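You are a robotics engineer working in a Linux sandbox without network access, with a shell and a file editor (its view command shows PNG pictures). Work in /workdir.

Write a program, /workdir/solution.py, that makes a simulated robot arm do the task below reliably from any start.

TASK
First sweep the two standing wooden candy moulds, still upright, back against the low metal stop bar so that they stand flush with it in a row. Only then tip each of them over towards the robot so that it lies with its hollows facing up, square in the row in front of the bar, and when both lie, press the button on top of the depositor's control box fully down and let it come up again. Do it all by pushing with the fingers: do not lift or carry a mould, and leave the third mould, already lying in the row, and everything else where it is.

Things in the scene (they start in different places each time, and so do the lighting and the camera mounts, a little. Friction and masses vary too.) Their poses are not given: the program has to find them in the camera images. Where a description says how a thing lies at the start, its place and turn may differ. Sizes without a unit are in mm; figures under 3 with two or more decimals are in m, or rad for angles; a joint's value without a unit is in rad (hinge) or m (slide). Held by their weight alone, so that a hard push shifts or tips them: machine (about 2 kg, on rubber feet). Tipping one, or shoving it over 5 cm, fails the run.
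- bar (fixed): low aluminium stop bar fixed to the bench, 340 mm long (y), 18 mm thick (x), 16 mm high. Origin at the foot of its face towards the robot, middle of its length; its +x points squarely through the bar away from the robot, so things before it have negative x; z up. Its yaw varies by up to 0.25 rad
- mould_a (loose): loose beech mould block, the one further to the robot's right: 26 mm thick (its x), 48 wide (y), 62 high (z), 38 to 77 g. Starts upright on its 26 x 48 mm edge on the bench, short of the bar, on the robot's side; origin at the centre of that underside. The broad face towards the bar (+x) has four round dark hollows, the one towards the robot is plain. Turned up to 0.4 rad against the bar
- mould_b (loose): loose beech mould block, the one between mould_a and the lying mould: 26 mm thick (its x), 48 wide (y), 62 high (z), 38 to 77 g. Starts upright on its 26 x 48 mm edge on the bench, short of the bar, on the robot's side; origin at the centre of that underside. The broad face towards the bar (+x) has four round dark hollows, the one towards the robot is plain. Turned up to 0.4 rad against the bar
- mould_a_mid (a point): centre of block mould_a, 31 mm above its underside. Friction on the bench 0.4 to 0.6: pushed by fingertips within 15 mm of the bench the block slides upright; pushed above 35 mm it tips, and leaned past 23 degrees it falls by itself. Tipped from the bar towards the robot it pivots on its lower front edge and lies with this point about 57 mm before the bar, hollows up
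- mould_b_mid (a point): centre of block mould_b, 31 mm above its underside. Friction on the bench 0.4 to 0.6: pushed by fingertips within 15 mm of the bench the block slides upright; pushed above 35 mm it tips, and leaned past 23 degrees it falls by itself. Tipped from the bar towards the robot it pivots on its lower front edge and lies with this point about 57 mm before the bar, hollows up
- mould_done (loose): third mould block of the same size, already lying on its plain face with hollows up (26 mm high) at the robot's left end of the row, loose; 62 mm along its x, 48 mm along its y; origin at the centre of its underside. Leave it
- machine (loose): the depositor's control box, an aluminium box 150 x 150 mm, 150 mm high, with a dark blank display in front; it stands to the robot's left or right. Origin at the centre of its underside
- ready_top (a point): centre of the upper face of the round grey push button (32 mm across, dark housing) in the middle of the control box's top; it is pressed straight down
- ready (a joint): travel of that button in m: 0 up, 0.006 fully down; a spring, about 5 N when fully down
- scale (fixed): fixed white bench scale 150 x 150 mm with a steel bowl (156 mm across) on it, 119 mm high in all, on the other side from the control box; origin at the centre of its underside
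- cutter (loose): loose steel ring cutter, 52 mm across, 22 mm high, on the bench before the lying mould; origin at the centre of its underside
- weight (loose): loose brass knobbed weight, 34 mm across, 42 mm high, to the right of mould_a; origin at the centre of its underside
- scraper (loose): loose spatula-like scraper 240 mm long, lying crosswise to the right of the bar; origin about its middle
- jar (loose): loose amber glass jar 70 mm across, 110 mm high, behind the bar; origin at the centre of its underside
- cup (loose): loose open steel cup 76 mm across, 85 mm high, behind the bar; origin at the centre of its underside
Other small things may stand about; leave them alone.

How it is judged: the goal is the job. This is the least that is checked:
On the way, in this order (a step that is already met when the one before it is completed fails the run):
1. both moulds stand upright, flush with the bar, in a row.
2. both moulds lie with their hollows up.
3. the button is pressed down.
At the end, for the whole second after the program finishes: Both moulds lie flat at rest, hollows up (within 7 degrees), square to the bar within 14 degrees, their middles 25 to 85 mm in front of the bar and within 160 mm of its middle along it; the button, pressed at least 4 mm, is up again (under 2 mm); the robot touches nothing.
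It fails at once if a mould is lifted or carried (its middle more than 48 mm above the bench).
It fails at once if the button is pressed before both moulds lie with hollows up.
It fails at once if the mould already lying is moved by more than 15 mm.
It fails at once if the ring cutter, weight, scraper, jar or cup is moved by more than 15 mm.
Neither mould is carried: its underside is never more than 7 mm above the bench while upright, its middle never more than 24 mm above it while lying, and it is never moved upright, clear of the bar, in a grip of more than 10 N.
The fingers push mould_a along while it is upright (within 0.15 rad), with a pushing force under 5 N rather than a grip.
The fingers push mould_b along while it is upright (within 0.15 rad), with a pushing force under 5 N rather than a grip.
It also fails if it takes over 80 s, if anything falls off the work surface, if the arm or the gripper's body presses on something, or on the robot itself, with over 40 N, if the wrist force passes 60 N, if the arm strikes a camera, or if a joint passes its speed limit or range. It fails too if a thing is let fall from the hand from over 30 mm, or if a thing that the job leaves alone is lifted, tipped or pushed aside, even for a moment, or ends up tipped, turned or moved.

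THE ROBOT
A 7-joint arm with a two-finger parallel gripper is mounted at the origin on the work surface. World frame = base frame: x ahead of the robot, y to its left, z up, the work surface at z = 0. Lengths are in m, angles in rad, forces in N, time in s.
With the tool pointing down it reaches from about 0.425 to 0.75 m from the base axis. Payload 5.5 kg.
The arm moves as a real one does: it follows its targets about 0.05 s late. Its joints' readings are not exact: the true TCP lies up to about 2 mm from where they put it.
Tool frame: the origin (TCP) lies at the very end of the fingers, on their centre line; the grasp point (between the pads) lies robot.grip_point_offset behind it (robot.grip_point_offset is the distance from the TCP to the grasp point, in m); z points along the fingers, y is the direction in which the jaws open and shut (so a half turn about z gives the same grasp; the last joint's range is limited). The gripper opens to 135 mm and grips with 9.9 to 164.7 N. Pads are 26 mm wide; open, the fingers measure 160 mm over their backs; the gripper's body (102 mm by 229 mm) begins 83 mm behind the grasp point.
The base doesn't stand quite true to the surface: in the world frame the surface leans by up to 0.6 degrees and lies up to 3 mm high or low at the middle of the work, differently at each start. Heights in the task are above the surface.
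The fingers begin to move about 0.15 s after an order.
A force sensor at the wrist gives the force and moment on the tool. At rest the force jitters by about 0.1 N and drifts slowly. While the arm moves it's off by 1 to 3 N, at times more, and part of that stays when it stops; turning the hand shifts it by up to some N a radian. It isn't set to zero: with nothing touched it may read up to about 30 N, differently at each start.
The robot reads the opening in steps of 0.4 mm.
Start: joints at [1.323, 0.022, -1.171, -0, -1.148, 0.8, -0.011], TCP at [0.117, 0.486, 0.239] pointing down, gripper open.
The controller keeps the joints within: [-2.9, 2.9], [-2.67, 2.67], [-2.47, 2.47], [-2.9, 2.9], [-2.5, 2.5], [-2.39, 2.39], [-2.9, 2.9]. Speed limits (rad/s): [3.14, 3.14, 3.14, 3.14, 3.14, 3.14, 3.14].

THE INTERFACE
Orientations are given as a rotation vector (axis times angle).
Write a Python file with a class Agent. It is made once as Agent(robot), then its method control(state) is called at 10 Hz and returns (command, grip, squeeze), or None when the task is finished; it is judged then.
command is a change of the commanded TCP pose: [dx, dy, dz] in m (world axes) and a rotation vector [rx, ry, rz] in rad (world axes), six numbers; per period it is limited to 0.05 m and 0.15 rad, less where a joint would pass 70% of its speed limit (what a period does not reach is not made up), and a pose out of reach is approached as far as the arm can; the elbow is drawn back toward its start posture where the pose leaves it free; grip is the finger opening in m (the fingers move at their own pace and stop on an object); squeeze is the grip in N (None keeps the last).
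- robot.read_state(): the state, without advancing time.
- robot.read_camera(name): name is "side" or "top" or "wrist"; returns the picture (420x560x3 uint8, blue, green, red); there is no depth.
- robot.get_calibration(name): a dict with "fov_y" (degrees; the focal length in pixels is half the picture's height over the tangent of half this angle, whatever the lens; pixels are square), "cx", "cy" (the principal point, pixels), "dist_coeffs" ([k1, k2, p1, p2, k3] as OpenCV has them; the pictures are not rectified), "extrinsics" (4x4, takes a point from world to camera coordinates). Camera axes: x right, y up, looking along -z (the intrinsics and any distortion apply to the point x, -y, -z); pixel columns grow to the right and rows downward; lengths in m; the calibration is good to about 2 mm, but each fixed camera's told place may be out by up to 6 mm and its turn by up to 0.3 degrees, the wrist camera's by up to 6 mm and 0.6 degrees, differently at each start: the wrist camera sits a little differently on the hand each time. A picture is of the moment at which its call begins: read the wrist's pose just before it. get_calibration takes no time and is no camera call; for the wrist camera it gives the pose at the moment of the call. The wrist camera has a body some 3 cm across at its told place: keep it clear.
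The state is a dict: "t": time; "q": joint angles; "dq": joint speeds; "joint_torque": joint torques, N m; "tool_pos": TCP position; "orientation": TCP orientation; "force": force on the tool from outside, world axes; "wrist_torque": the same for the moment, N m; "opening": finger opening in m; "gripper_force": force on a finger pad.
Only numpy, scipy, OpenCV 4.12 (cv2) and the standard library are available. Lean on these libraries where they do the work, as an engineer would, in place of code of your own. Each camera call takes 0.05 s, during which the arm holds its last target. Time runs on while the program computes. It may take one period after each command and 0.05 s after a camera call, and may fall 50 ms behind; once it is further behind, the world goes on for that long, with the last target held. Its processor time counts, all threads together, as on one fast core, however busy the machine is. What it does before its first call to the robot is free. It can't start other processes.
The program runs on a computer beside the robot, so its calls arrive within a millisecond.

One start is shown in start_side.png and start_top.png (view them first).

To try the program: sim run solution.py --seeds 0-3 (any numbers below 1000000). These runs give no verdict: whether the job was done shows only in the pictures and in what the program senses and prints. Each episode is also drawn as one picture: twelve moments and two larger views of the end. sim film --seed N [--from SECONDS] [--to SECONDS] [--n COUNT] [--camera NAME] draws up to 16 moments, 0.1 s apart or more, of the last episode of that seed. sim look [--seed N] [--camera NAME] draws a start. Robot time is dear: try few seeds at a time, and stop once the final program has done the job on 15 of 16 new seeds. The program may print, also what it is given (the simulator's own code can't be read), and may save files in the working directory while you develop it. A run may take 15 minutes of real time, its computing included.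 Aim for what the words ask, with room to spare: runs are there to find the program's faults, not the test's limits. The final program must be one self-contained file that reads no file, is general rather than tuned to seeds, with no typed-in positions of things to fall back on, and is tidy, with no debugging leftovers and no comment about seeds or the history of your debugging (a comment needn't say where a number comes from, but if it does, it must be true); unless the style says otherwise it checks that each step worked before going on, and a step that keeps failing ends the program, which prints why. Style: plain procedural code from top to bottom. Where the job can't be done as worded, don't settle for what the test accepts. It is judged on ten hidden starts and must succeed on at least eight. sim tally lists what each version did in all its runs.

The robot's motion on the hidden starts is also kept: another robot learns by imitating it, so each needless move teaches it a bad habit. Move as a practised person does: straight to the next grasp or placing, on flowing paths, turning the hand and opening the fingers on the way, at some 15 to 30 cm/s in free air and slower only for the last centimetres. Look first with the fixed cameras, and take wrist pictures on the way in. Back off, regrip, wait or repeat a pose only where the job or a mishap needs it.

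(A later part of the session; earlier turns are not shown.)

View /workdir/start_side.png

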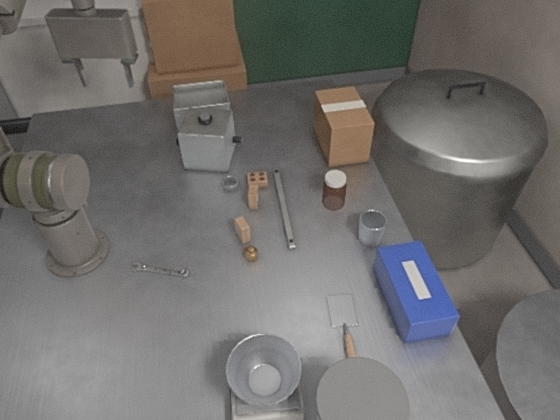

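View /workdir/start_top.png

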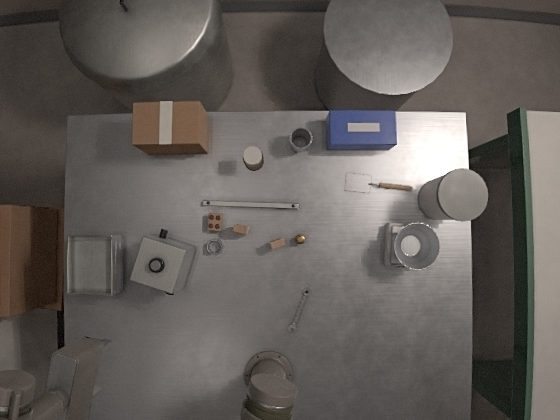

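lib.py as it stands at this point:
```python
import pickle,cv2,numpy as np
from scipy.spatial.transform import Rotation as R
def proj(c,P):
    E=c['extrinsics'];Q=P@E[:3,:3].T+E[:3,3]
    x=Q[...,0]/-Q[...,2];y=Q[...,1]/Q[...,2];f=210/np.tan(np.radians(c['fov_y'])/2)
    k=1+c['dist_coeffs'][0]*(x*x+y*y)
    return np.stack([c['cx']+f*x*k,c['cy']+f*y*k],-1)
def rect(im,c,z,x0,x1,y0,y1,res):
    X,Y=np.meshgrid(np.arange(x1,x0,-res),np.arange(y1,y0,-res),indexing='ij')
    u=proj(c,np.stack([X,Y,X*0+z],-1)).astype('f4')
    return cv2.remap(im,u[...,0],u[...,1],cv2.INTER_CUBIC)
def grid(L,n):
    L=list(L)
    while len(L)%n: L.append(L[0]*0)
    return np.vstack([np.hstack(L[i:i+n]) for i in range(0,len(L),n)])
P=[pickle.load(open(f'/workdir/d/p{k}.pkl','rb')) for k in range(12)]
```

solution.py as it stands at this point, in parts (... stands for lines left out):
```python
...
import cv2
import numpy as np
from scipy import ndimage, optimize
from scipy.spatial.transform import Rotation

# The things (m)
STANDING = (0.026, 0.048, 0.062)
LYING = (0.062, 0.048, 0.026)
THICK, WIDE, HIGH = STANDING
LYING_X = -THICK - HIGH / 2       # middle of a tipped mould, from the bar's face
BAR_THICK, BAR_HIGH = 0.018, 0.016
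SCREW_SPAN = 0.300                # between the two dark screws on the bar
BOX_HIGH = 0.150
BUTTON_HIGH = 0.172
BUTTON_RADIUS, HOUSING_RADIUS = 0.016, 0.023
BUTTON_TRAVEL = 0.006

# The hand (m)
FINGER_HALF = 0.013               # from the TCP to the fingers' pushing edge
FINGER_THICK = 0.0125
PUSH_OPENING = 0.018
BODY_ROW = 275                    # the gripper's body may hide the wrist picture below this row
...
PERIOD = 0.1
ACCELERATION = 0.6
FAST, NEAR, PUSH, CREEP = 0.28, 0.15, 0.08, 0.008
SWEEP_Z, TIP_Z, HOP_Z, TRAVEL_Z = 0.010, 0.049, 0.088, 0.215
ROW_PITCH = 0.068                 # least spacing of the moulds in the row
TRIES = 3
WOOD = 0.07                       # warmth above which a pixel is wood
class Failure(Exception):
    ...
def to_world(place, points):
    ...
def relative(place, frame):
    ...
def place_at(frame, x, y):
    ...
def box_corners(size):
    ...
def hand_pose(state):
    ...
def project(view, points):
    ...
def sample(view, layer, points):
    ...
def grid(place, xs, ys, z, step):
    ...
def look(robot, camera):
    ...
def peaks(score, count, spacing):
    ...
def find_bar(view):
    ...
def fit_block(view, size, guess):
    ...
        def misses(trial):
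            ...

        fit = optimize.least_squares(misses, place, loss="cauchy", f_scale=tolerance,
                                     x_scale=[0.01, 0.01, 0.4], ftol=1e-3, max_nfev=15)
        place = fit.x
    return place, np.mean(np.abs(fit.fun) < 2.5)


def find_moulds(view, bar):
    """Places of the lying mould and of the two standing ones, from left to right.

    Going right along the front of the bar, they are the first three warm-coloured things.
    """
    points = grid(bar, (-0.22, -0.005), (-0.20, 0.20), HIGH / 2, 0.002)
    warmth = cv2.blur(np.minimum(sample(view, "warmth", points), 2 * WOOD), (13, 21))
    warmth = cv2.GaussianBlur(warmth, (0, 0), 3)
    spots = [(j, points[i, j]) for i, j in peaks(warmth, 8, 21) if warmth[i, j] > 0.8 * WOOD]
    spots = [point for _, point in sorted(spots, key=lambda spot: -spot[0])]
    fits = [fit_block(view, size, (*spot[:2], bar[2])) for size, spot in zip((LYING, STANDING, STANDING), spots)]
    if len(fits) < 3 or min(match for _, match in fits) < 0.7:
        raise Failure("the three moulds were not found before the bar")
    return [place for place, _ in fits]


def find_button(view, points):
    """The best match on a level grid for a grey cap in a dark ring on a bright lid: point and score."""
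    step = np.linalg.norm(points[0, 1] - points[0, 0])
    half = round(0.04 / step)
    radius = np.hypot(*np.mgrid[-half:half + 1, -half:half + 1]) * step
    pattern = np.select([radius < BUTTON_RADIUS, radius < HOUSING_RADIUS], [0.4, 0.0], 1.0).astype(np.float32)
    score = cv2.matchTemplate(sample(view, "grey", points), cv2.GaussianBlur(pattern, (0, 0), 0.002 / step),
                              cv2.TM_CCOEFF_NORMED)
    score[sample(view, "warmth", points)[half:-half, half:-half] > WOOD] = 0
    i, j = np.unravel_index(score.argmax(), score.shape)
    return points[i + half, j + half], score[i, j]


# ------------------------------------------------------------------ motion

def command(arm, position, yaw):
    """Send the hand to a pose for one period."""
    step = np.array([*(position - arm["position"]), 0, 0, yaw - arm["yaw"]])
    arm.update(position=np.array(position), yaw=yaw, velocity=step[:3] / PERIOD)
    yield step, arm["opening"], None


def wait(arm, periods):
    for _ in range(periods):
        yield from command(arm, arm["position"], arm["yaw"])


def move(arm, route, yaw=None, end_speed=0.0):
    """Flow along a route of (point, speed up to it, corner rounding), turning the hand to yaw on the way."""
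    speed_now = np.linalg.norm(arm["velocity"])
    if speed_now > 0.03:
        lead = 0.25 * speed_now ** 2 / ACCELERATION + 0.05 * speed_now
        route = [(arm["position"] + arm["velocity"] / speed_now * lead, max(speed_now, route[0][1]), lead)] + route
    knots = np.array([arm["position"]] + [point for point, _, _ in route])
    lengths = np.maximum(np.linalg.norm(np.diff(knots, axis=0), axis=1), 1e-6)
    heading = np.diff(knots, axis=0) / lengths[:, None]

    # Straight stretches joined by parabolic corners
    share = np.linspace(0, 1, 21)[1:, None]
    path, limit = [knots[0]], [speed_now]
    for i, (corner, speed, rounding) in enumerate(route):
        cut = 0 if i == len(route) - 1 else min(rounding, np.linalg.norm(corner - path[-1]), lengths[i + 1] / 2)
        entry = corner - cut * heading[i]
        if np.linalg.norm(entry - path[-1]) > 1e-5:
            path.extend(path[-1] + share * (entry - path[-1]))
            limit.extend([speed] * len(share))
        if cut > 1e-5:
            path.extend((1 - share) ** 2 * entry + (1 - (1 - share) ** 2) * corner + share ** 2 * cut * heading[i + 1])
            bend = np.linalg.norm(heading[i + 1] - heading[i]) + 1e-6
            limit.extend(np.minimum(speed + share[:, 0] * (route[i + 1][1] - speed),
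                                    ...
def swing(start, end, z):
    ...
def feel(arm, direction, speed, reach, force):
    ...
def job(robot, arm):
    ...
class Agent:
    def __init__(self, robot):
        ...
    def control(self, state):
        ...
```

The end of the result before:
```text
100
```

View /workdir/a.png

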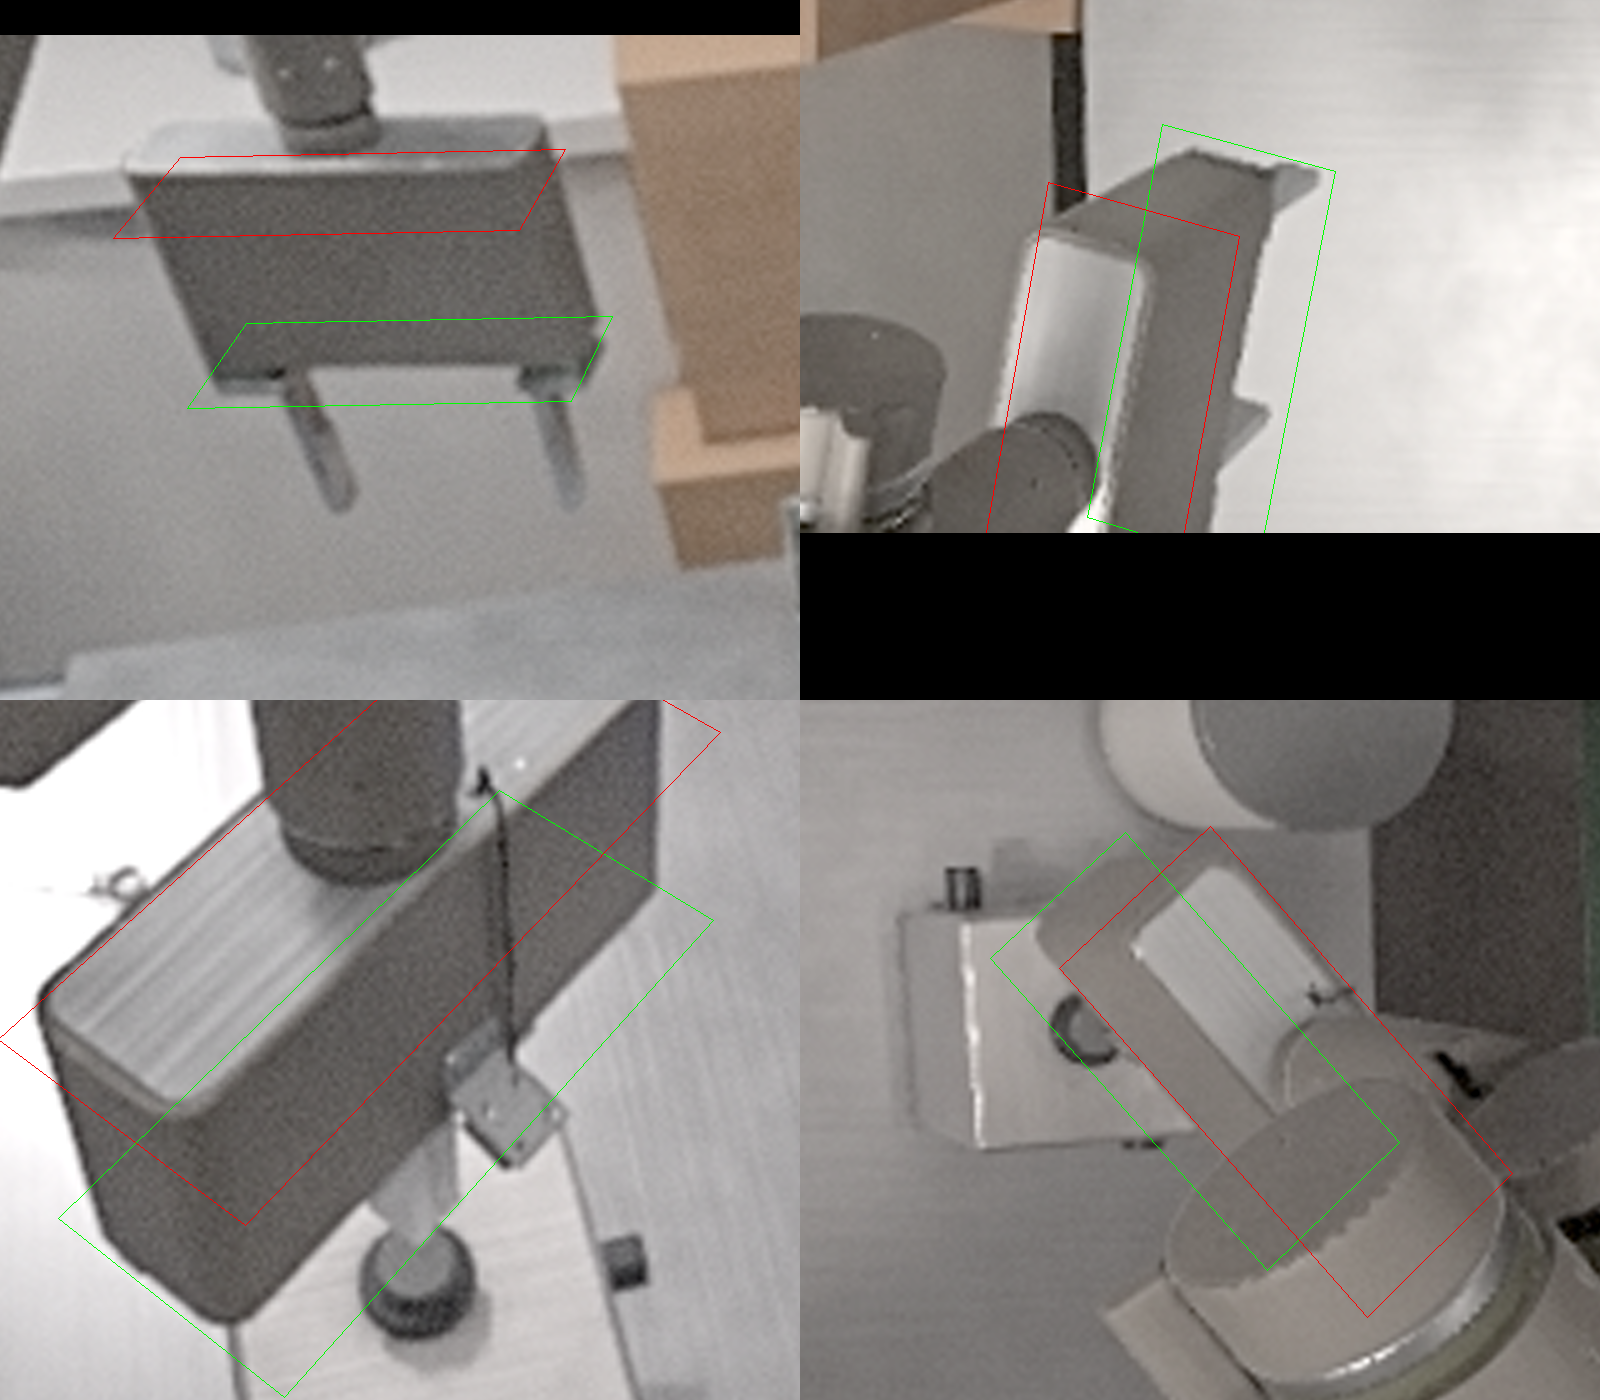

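```bash
cd /workdir; python3 - <<'E'
s=open('solution.py').read()
a=s.index('def find_button'); b=s.index('# ------------------------------------------------------------------ motion')
s=s[:a]+'''def find_button(view, points):
    """The best match on a level grid for a grey cap in a dark ring on a bright lid: point and score."""
    step = np.linalg.norm(points[0, 1] - points[0, 0])
    half = round(0.04 / step)
    radius = np.hypot(*np.mgrid[-half:half + 1, -half:half + 1]) * step
    pattern = np.select([radius < BUTTON_RADIUS, radius < HOUSING_RADIUS], [0.4, 0.0], 1.0).astype(np.float32)
    pattern = cv2.GaussianBlur(pattern, (0, 0), 0.002 / step)
    grey = sample(view, "grey", points)
    contrast = cv2.matchTemplate(grey, pattern, cv2.TM_CCOEFF) / (pattern.var() * pattern.size)
    score = cv2.matchTemplate(grey, pattern, cv2.TM_CCOEFF_NORMED) * np.clip(contrast / 0.6, 0, 1)
    score[sample(view, "warmth", points)[half:-half, half:-half] > WOOD] = 0
    i, j = np.unravel_index(score.argmax(), score.shape)
    return points[i + half, j + half], score[i, j]


def find_box(view, button):
    """Outline of the control box's lid: the square round the button whose sides lie on the strongest edges."""
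    def strength(yaw):
        sides = [grid((*button[:2], yaw + k * np.pi / 2), (BOX_WIDE / 2 - 0.01, BOX_WIDE / 2 + 0.01),
                      (-0.066, 0.066), BOX_HIGH, 0.002) for k in range(4)]
        return sum(np.abs(np.median(np.diff(sample(view, "grey", side), axis=0), 1)).max() ** 0.5 for side in sides)

    yaw = max(np.arange(0, np.pi / 2, 0.04), key=strength)
    corners = to_world((*button[:2], yaw), box_corners((BOX_WIDE, BOX_WIDE, 0))[[0, 2, 6, 4]])
    return np.linspace(corners, np.roll(corners, -1, 0), 16).reshape(-1, 3)


def find_bowl(view, side):
    """Outline of the rim of the scale's bowl, on the given side (+1 left, -1 right)."""
    step = 0.003
    points = grid((0, 0, 0), (0.2, 0.75), sorted([0.1 * side, 0.62 * side]), BOWL_HIGH, step)
    grey = cv2.GaussianBlur(sample(view, "grey", points), (0, 0), 0.7)
    slope = np.gradient(grey, axis=0) + 1j * np.gradient(grey, axis=1)
    edges = slope ** 2 / (np.abs(slope) ** 2 + 0.02 ** 2)        # squared: dark-to-bright counts as bright-to-dark
    half = round(BOWL_RADIUS / step) + 3
    i, j = np.mgrid[-half:half + 1, -half:half + 1]
    ring = np.exp(2j * np.arctan2(j, i) - ((np.hypot(i, j) * step - BOWL_RADIUS) / 0.004) ** 2)
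    score = cv2.matchTemplate(np.float32(np.dstack([edges.real, edges.imag])),
                              np.float32(np.dstack([ring.real, ring.imag])), cv2.TM_CCORR) / np.abs(ring).sum()
    i, j = np.unravel_index(score.argmax(), score.shape)
    angles = np.linspace(0, 2 * np.pi, 60)
    return points[i + half, j + half] + BOWL_RADIUS * np.c_[np.cos(angles), np.sin(angles), 0 * angles], score.max()


'''+s[b:]
s=s.replace("BOX_HIGH = 0.150\n","BOX_WIDE, BOX_HIGH = 0.150, 0.150\nBOWL_RADIUS, BOWL_HIGH = 0.078, 0.119\n")
open('solution.py','w').write(s)
E
cat > t3.py <<'E'
from lib import *
import solution as S, glob,sys
class Rb:
    def __init__(s,im,c): s.im=im;s.c=c
    def read_state(s): return P[0]['state']
    def get_calibration(s,n): return s.c
    def read_camera(s,n): return s.im
# approximate calibration of the still pictures from fixed clutter
sift=cv2.SIFT_create(contrastThreshold=.01)
def calib(im):
    ref,c=P[1]['top']; f=210/np.tan(np.radians(c['fov_y'])/2);K=np.array([[f,0,c['cx']],[0,f,c['cy']],[0,0,1]])
    return dict(c)
cases=[(k,*D['top']) for k,D in enumerate(P)]
Em=np.mean([D['top'][1]['extrinsics'] for D in P],0); cm=dict(P[0]['top'][1],extrinsics=Em)
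cases+=[(s,cv2.imread(f'L/t{s}.png'),cm) for s in range(200,300)]
if __name__=='__main__':
  L=[];rows=[]
  for k,im,c in cases:
    v=S.look(Rb(im,c),'top')
    try: bar=S.find_bar(v);M=S.find_moulds(v,bar)
    except S.Failure as e: print(k,e); continue
    b,sc=S.find_button(v,S.grid((0,0,0),(.2,.7),(-.62,.62),.163,.002))
    box=S.find_box(v,b);bowl,bs=S.find_bowl(v,-np.sign(b[1]))
    ob=np.array([S.relative((*p[:2],0),bar) for p in np.vstack([box,bowl])])
    cl=[]
    for m in M[1:]:
        x,y,_=S.relative(m,bar)
        dx=np.maximum(np.maximum(x-.055-.033-ob[:,0],ob[:,0]+.039-.033),0);dy=np.abs(ob[:,1]-y)-.1145
        cl.append(np.where((dx==0),dy,np.hypot(dx,np.maximum(dy,0))).min())
    r=[S.relative(m,bar) for m in M]
    rows.append([k,*bar,*r[0][:2],*r[1][:2],*r[2][:2],r[0][1]-r[1][1],r[1][1]-r[2][1],*b[:2],sc,bs,*cl,min(np.hypot(*S.to_world(bar,[q[0]-.055,q[1],0])[:2]) for q in r[1:])])
    if min(cl)<.025: print(k,np.round(cl,3),'box' if b[1]>0 else 'bowl')
    im=im.copy()
    for m,sz in zip(M+[S.place_at(bar,.009,0)],[S.LYING,S.STANDING,S.STANDING,(.018,.34,.016)]):
        cv2.polylines(im,[cv2.convexHull(np.int32(S.project(v,S.to_world(m,S.box_corners(sz))).round()))],True,(0,255,0))
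    for q,z in((box,.15),(bowl,.119)):
        q=q.copy();q[:,2]=z
        cv2.polylines(im,[cv2.convexHull(np.int32(S.project(v,q).round()))],True,(0,0,255))
    im=im[175:310,90:470].copy();cv2.putText(im,str(k),(170,130),0,.5,(0,255,255));L.append(im)
  rows=np.array(rows);np.set_printoptions(precision=3,suppress=True,linewidth=200)
  print('k bar3 done2 b2 a2 gapdb gapba button2 sc bowlsc clb cla rmin');print(np.percentile(rows,[0,3,50,97,100],axis=0))
  cv2.imwrite('a.png',grid(L[:56],5));cv2.imwrite('b.png',grid(L[56:],5))
E
python3 t3.py
```

View /workdir/a.png

View /workdir/b.png

```text
0 [0.023 0.128] bowl
2 [0.017 0.101] bowl
4 [-0.009  0.127] box
10 [0.012 0.076] box
210 [ 0.108 -0.006] bowl
226 [0.045 0.   ] bowl
229 [0.023 0.045] box
244 [ 0.053 -0.099] bowl
245 [-0.015  0.082] box
248 [ 0.053 -0.049] bowl
257 [ 0.023 -0.072] bowl
260 [0.014 0.096] bowl
262 [ 0.1   -0.005] box
270 [0.13  0.017] box
278 [0.104 0.017] box
297 [0.183 0.016] box
k bar3 done2 b2 a2 gapdb gapba button2 sc bowlsc clb cla rmin
[[  0.      0.528  -0.151  -0.266  -0.063   0.112  -0.141  -0.073  -0.144  -0.187   0.062   0.061   0.322  -0.516   0.743   0.393  -0.015  -0.099   0.37 ]
 [  3.33    0.54   -0.11   -0.238  -0.062   0.115  -0.139   0.01   -0.137  -0.104   0.067   0.066   0.337  -0.487   0.771   0.444   0.015  -0.006   0.387]
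 [243.5     0.636   0.01   -0.006  -0.057   0.123  -0.101   0.031  -0.1    -0.075   0.091   0.104   0.419   0.291   0.872   0.618   0.103   0.123   0.479]
 [295.67    0.718   0.127   0.224  -0.053   0.131  -0.065   0.054  -0.065  -0.049   0.115   0.147   0.569   0.401   0.933   0.762   0.192   0.216   0.565]
 [299.      0.727   0.146   0.271  -0.044   0.132  -0.06    0.061  -0.06   -0.046   0.187   0.156   0.592   0.424   0.947   0.814   0.21    0.23    0.574]]
```

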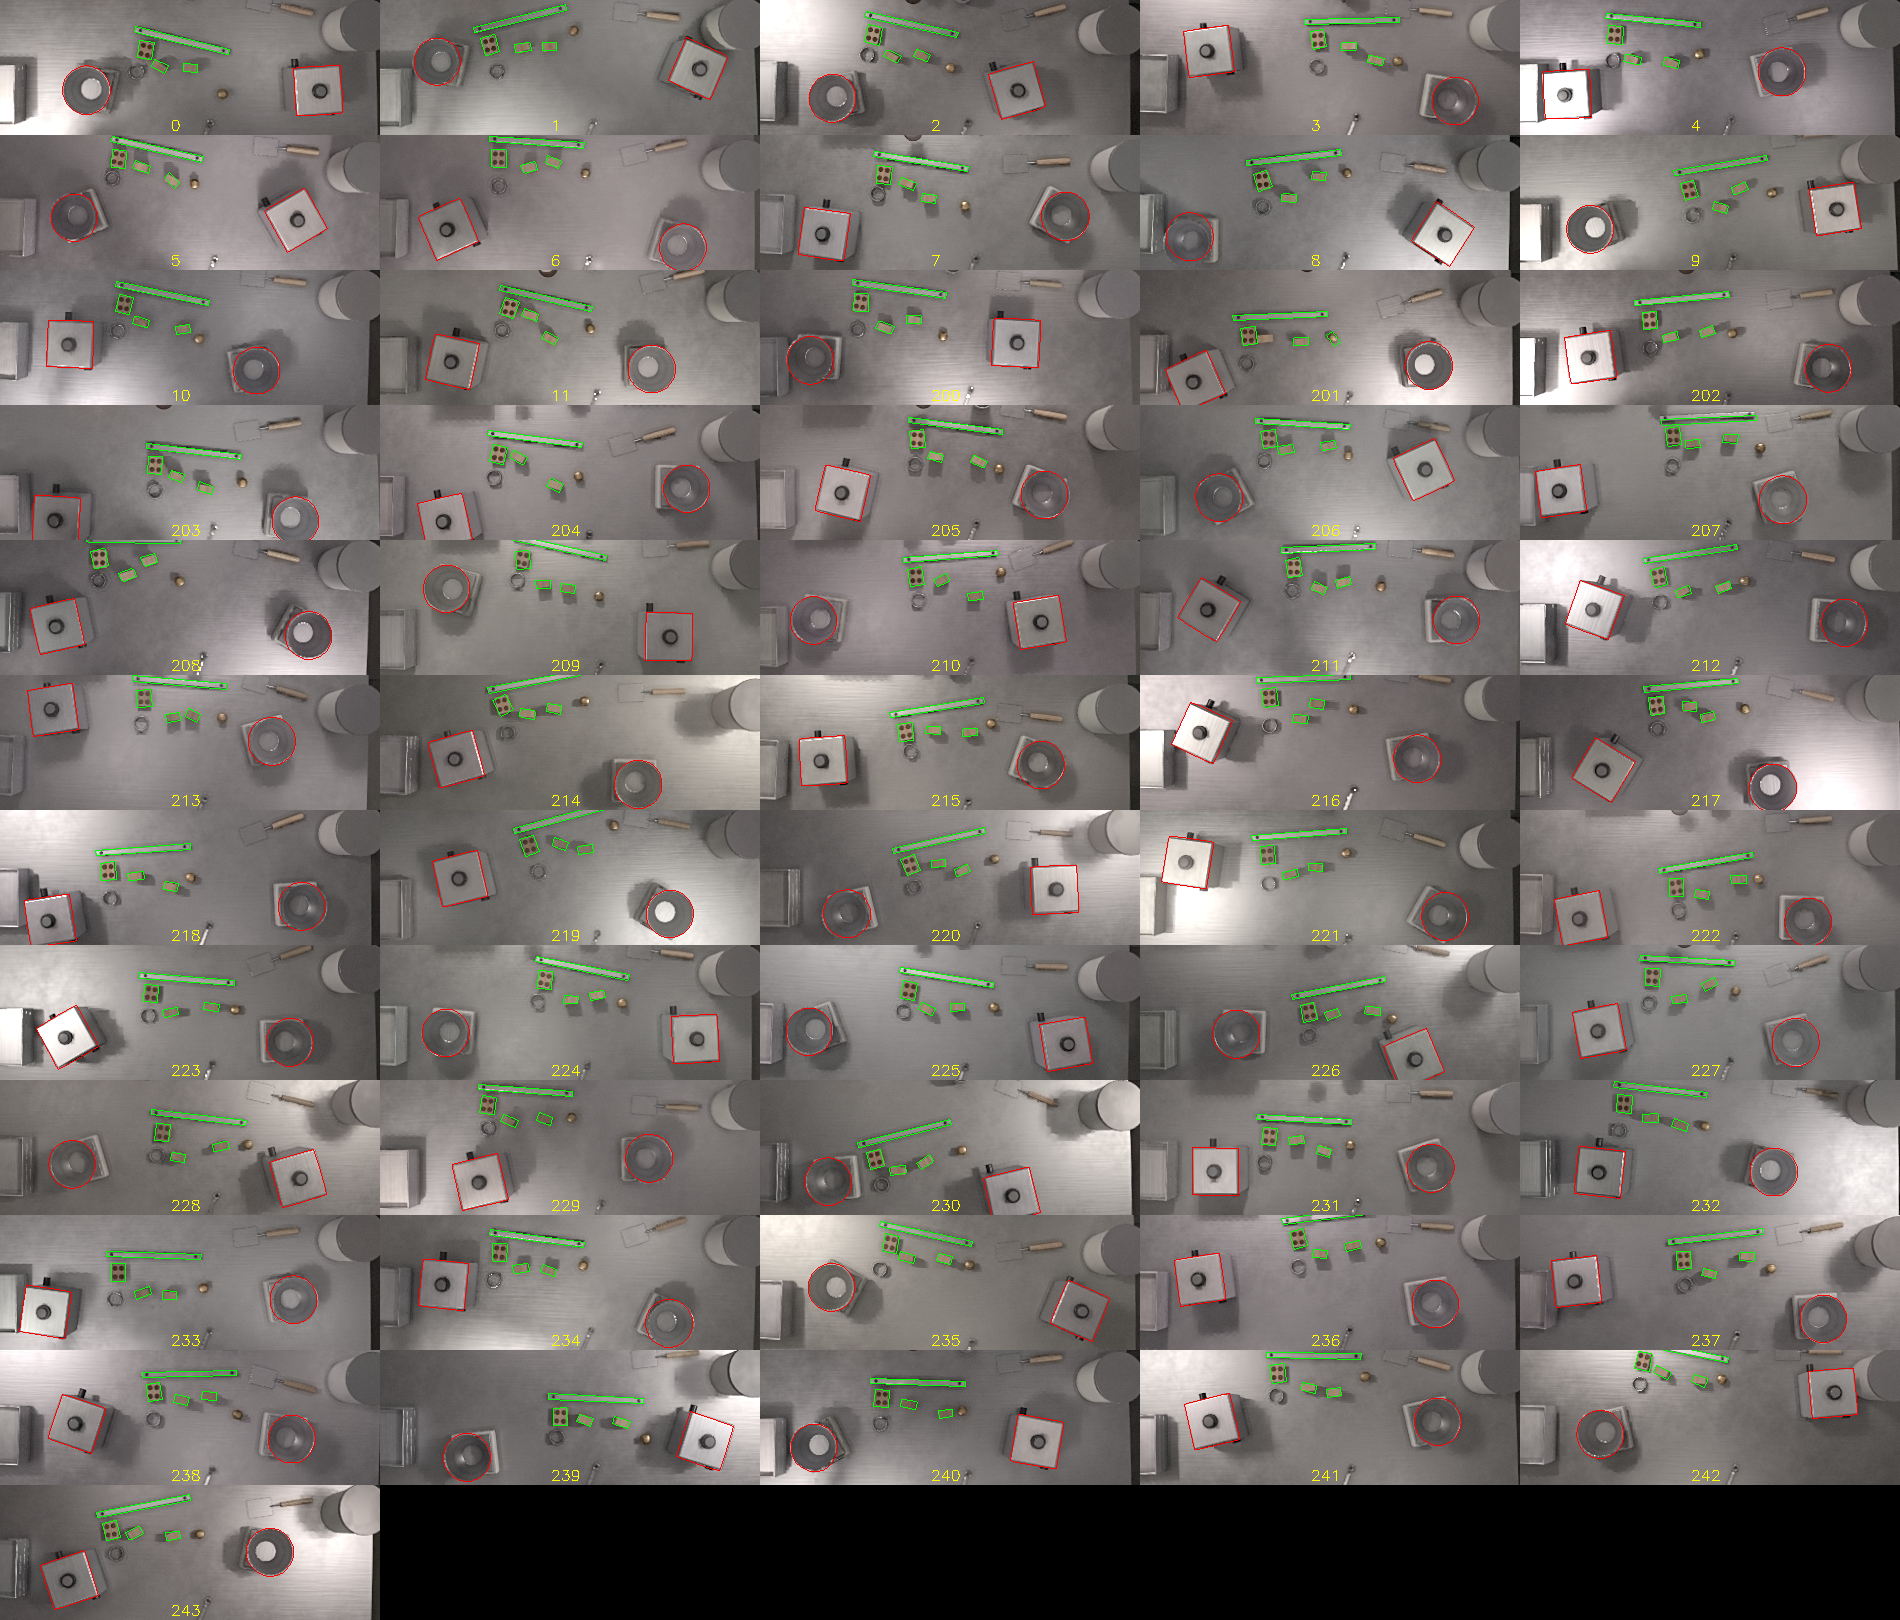

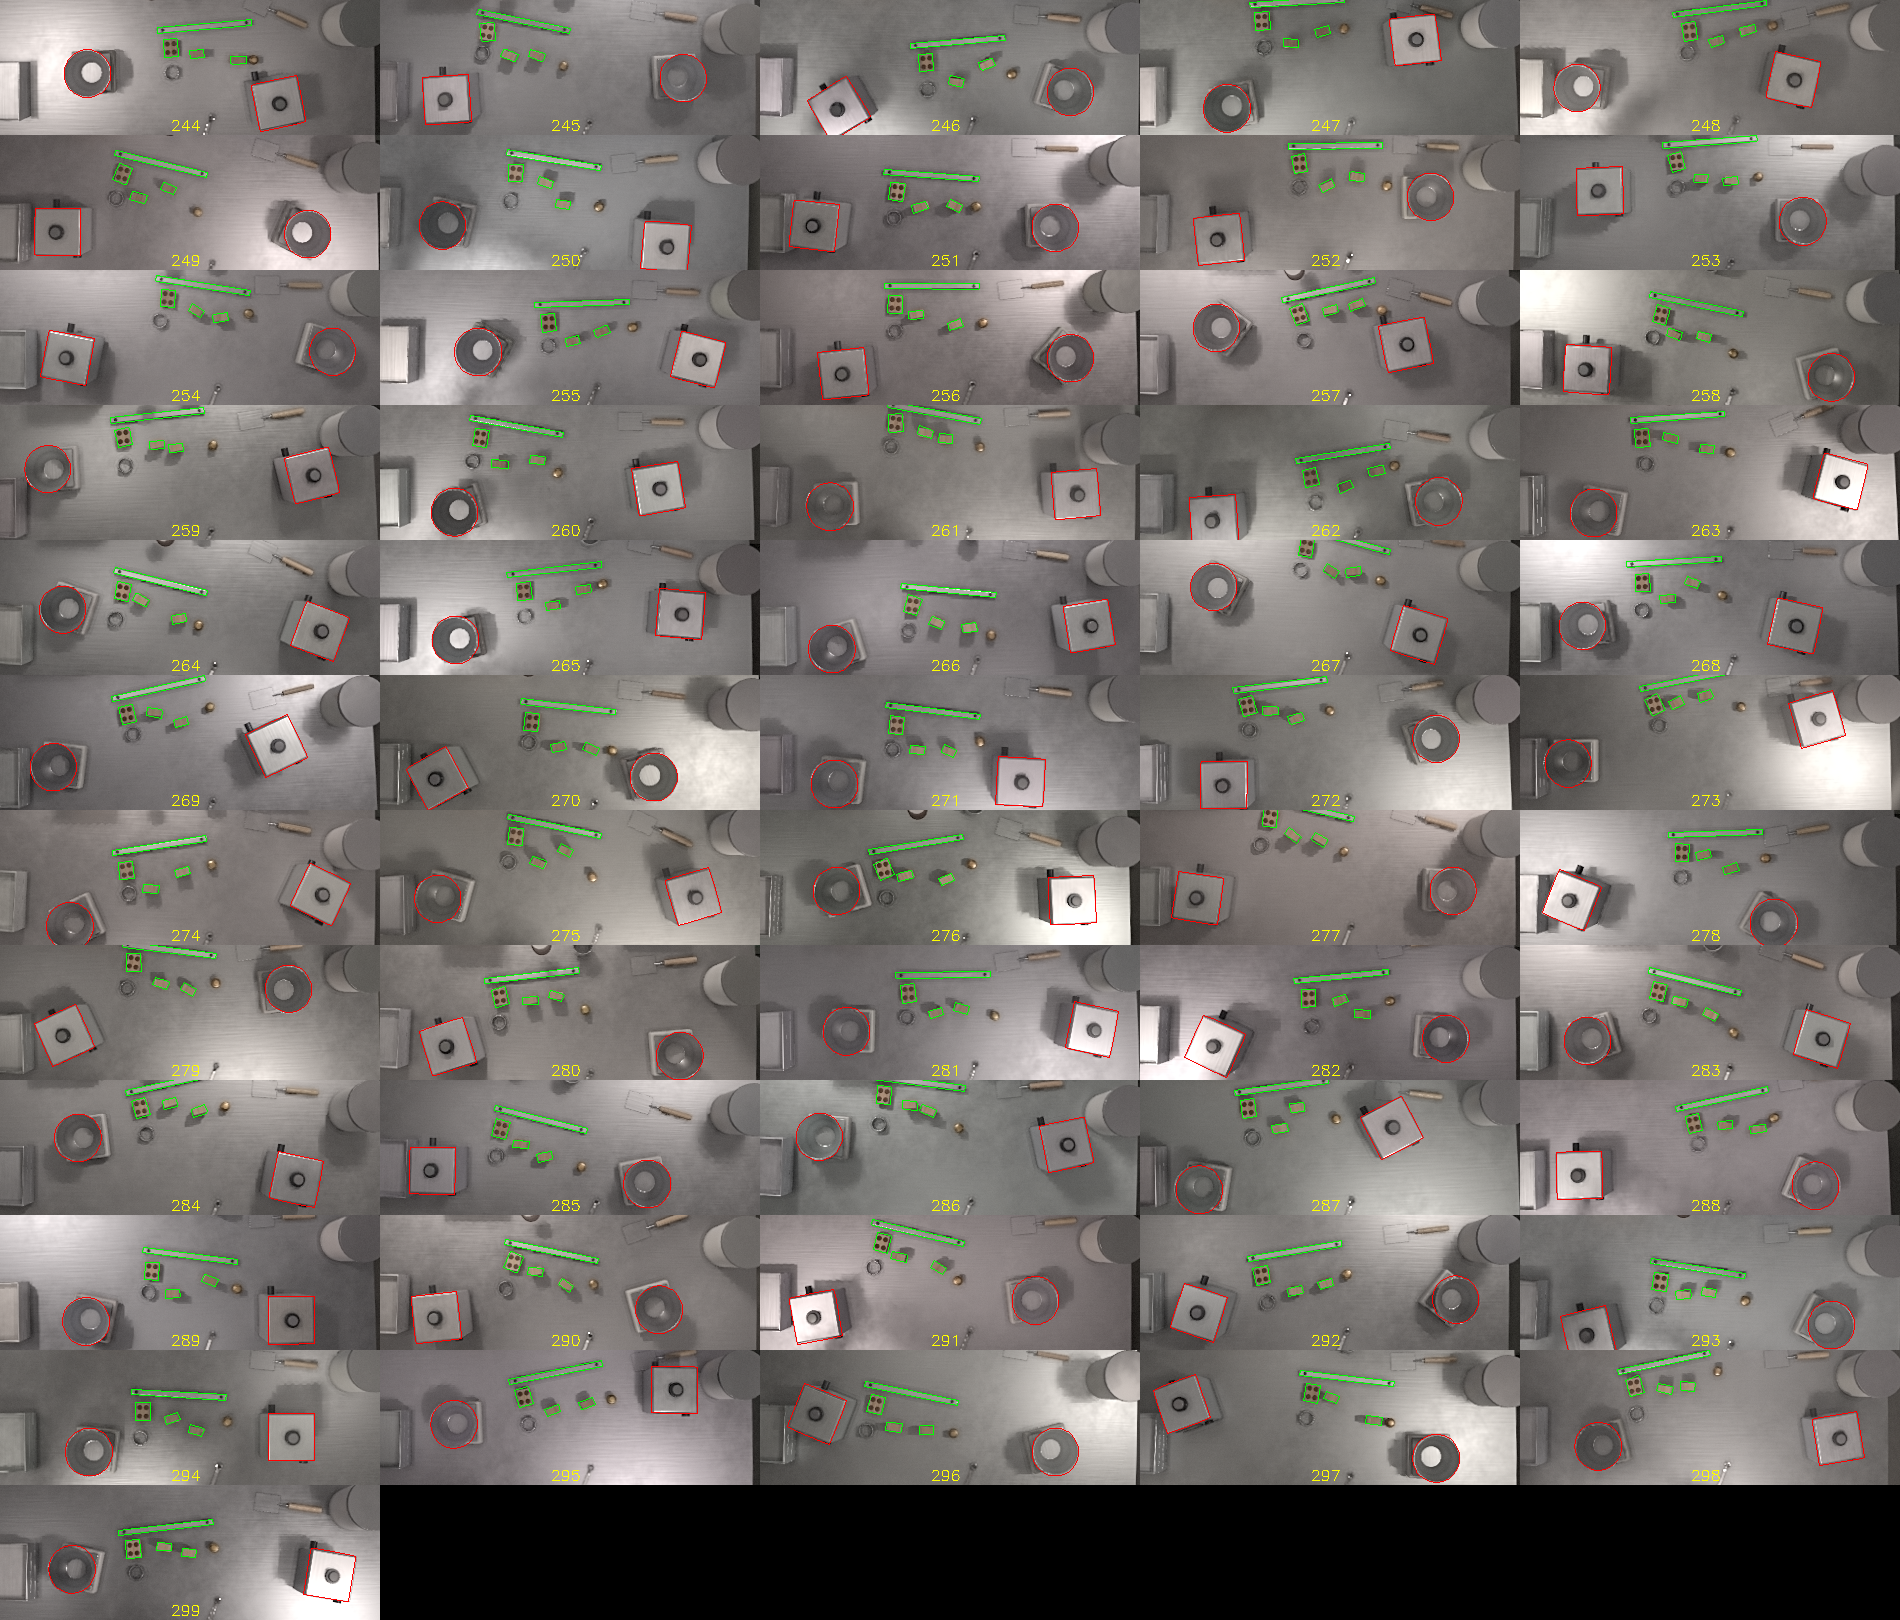

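```bash
cd /workdir; python3 -c "
from lib import *
from scipy.optimize import least_squares as ls
for k,t,s in[(0,(384,238),(275,350)),(1,(395.5,217),(318,368)),(0,(410,266),(233,350.5))]:
    D=P[k];r=ls(lambda p:np.r_[proj(D['top'][1],p)-t,proj(D['side'][1],p)-s],[.5,-.4,.1]);print(r.x,r.fun)
"
python3 - <<'E'
s=open('/workdir/solution.py').read()
a=s.index('def find_moulds'); b=s.index('def find_button')
s=s[:a]+'''def find_row(view, bar):
    """Places of the lying mould, the two standing ones and the brass weight, from left to right.

    Going right along the front of the bar, they are the first four warm-coloured things.
    """
    step = 0.002
    points = grid(bar, (-0.23, -0.005), (-0.26, 0.20), HIGH / 2, step)
    warmth = np.clip(sample(view, "warmth", points), 0, 2 * WOOD)
    spots = []
    for size in [LYING] + 4 * [STANDING]:
        rows, columns = round(size[0] / step), round(size[1] / step)
        score = cv2.GaussianBlur(cv2.blur(warmth, (columns, rows)), (0, 0), 2)
        i, j = np.unravel_index(score.argmax(), score.shape)
        if score[i, j] > 0.6 * WOOD:
            spots.append((j, (*points[i, j, :2], bar[2])))
        cv2.rectangle(warmth, (j - columns // 2 - 3, i - rows // 2 - 6), (j + columns // 2 + 3, i + rows // 2 + 6), 0, -1)
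    spots = [spot for _, spot in sorted(spots, reverse=True)]
    fits = [fit_block(view, size, spot) for size, spot in zip((LYING, STANDING, STANDING), spots)]
    if len(fits) < 3 or min(match for _, match in fits) < MATCH:
        raise Failure("the three moulds were not found before the bar")
    weight = spots[3] if len(spots) > 3 else place_at(bar, 0, -0.26)      # beyond the search: out of the way
    return [place for place, _ in fits] + [np.array(weight)]


def hollows_up(view, place):
    """Whether the top of a block lying at this place shows four dark hollows."""
    def brightness(x, y):
        patch = grid(place, (x - 0.003, x + 0.003), (y - 0.003, y + 0.003), THICK, 0.002)
        return np.median(sample(view, "grey", patch))

    hollows = [brightness(x * HOLLOW_X, y * HOLLOW_Y) for x in (-1, 1) for y in (-1, 1)]
    return max(hollows) < brightness(0, 0) - 0.3


'''+s[b:]
s=s.replace('''is wood
''','''is wood
MATCH = 0.6                       # share of a block's outline that must match the picture
''')
s=s.replace('BAR_THICK, BAR_HIGH','HOLLOW_X, HOLLOW_Y = 0.015, 0.011  # the hollows\' middles, from that of a lying mould\nBAR_THICK, BAR_HIGH',1)
open('/workdir/solution.py','w').write(s)
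E
sed -i 's/M=S.find_moulds(v,bar)/*M,W=S.find_row(v,bar)/; s/r\[0\]\[1\]-r\[1\]\[1\],r\[1\]\[1\]-r\[2\]\[1\],/&r[2][1]-S.relative(W,bar)[1],/; s/gapba/gapba gapaw/' t3.py
sed -i 's/^    im=im.copy()$/    im=im.copy();cv2.circle(im,np.int32(S.project(v,np.array([*W[:2],.03])).round()),6,(255,0,0))/' t3.py
python3 t3.py | tail -8
python3 -c "
from lib import *
import solution as S
from t3 import Rb
log,pics=pickle.load(open('d/r0.pkl','rb'))
n,im,c,st=pics[4];r=Rb(im,c);r.read_state=lambda:st
v=S.look(r,'wrist');bar=np.array([.579,-.04,-.245])
for y in(-.055,.045,.116):
  p,m=S.fit_block(v,S.LYING,S.place_at(bar,-.057,y));print(S.relative(p,bar),m,S.hollows_up(v,p))
  g=S.sample(v,'grey',S.grid(p,(-.031,.031),(-.024,.024),.026,.001));d=np.argwhere(g<np.median(g)-.4);d=d[(d[:,0]>3)&(d[:,0]<59)&(d[:,1]>2)&(d[:,1]<46)];print(np.abs(d-[31,24]).mean(0),len(d),g[31,24]-g[16,13])
"
```

View /workdir/a.png

```text
[ 0.50794136 -0.42584712  0.0476684 ] [ 0.10365871 -0.82004935 -0.53655432  0.03627326]
[ 0.57824832 -0.46822431  0.02618189] [ 0.30953093 -2.59510776 -1.61504564  0.25087636]
[ 0.41617945 -0.47119127  0.16221584] [-0.0556841   0.57314513  0.36332703 -0.00885847]
278 [0.104 0.017] box
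297 [0.183 0.016] box
k bar3 done2 b2 a2 gapdb gapba gapaw button2 sc bowlsc clb cla rmin
[[  0.      0.528  -0.151  -0.266  -0.063   0.112  -0.141   0.01   -0.144  -0.109   0.056   0.061   0.045   0.322  -0.516   0.743   0.393  -0.015  -0.099   0.369]
 [  3.33    0.54   -0.11   -0.238  -0.062   0.115  -0.139   0.011  -0.137  -0.103   0.065   0.066   0.061   0.337  -0.487   0.771   0.444   0.015  -0.005   0.387]
 [243.5     0.636   0.01   -0.006  -0.057   0.123  -0.101   0.031  -0.1    -0.074   0.09    0.104   0.096   0.419   0.291   0.872   0.618   0.101   0.123   0.479]
 [295.67    0.718   0.127   0.224  -0.053   0.131  -0.065   0.054  -0.065  -0.048   0.114   0.147   0.131   0.569   0.401   0.933   0.762   0.192   0.216   0.565]
 [299.      0.727   0.146   0.271  -0.044   0.132  -0.06    0.061  -0.06   -0.046   0.119   0.156   0.133   0.592   0.424   0.947   0.814   0.21    0.23    0.574]]
[-0.06262705 -0.05014245  0.0018725 ] 1.0 True
[15.28724544 11.86495177] 933 0.78478765
[-0.06195995  0.04792468  0.00595825] 1.0 True
[15.1981982  11.67792793] 888 0.7870002
[-0.05665182  0.11875196 -0.01664298] 1.0 True
[15.21822542 11.68585132] 834 0.75238276
```

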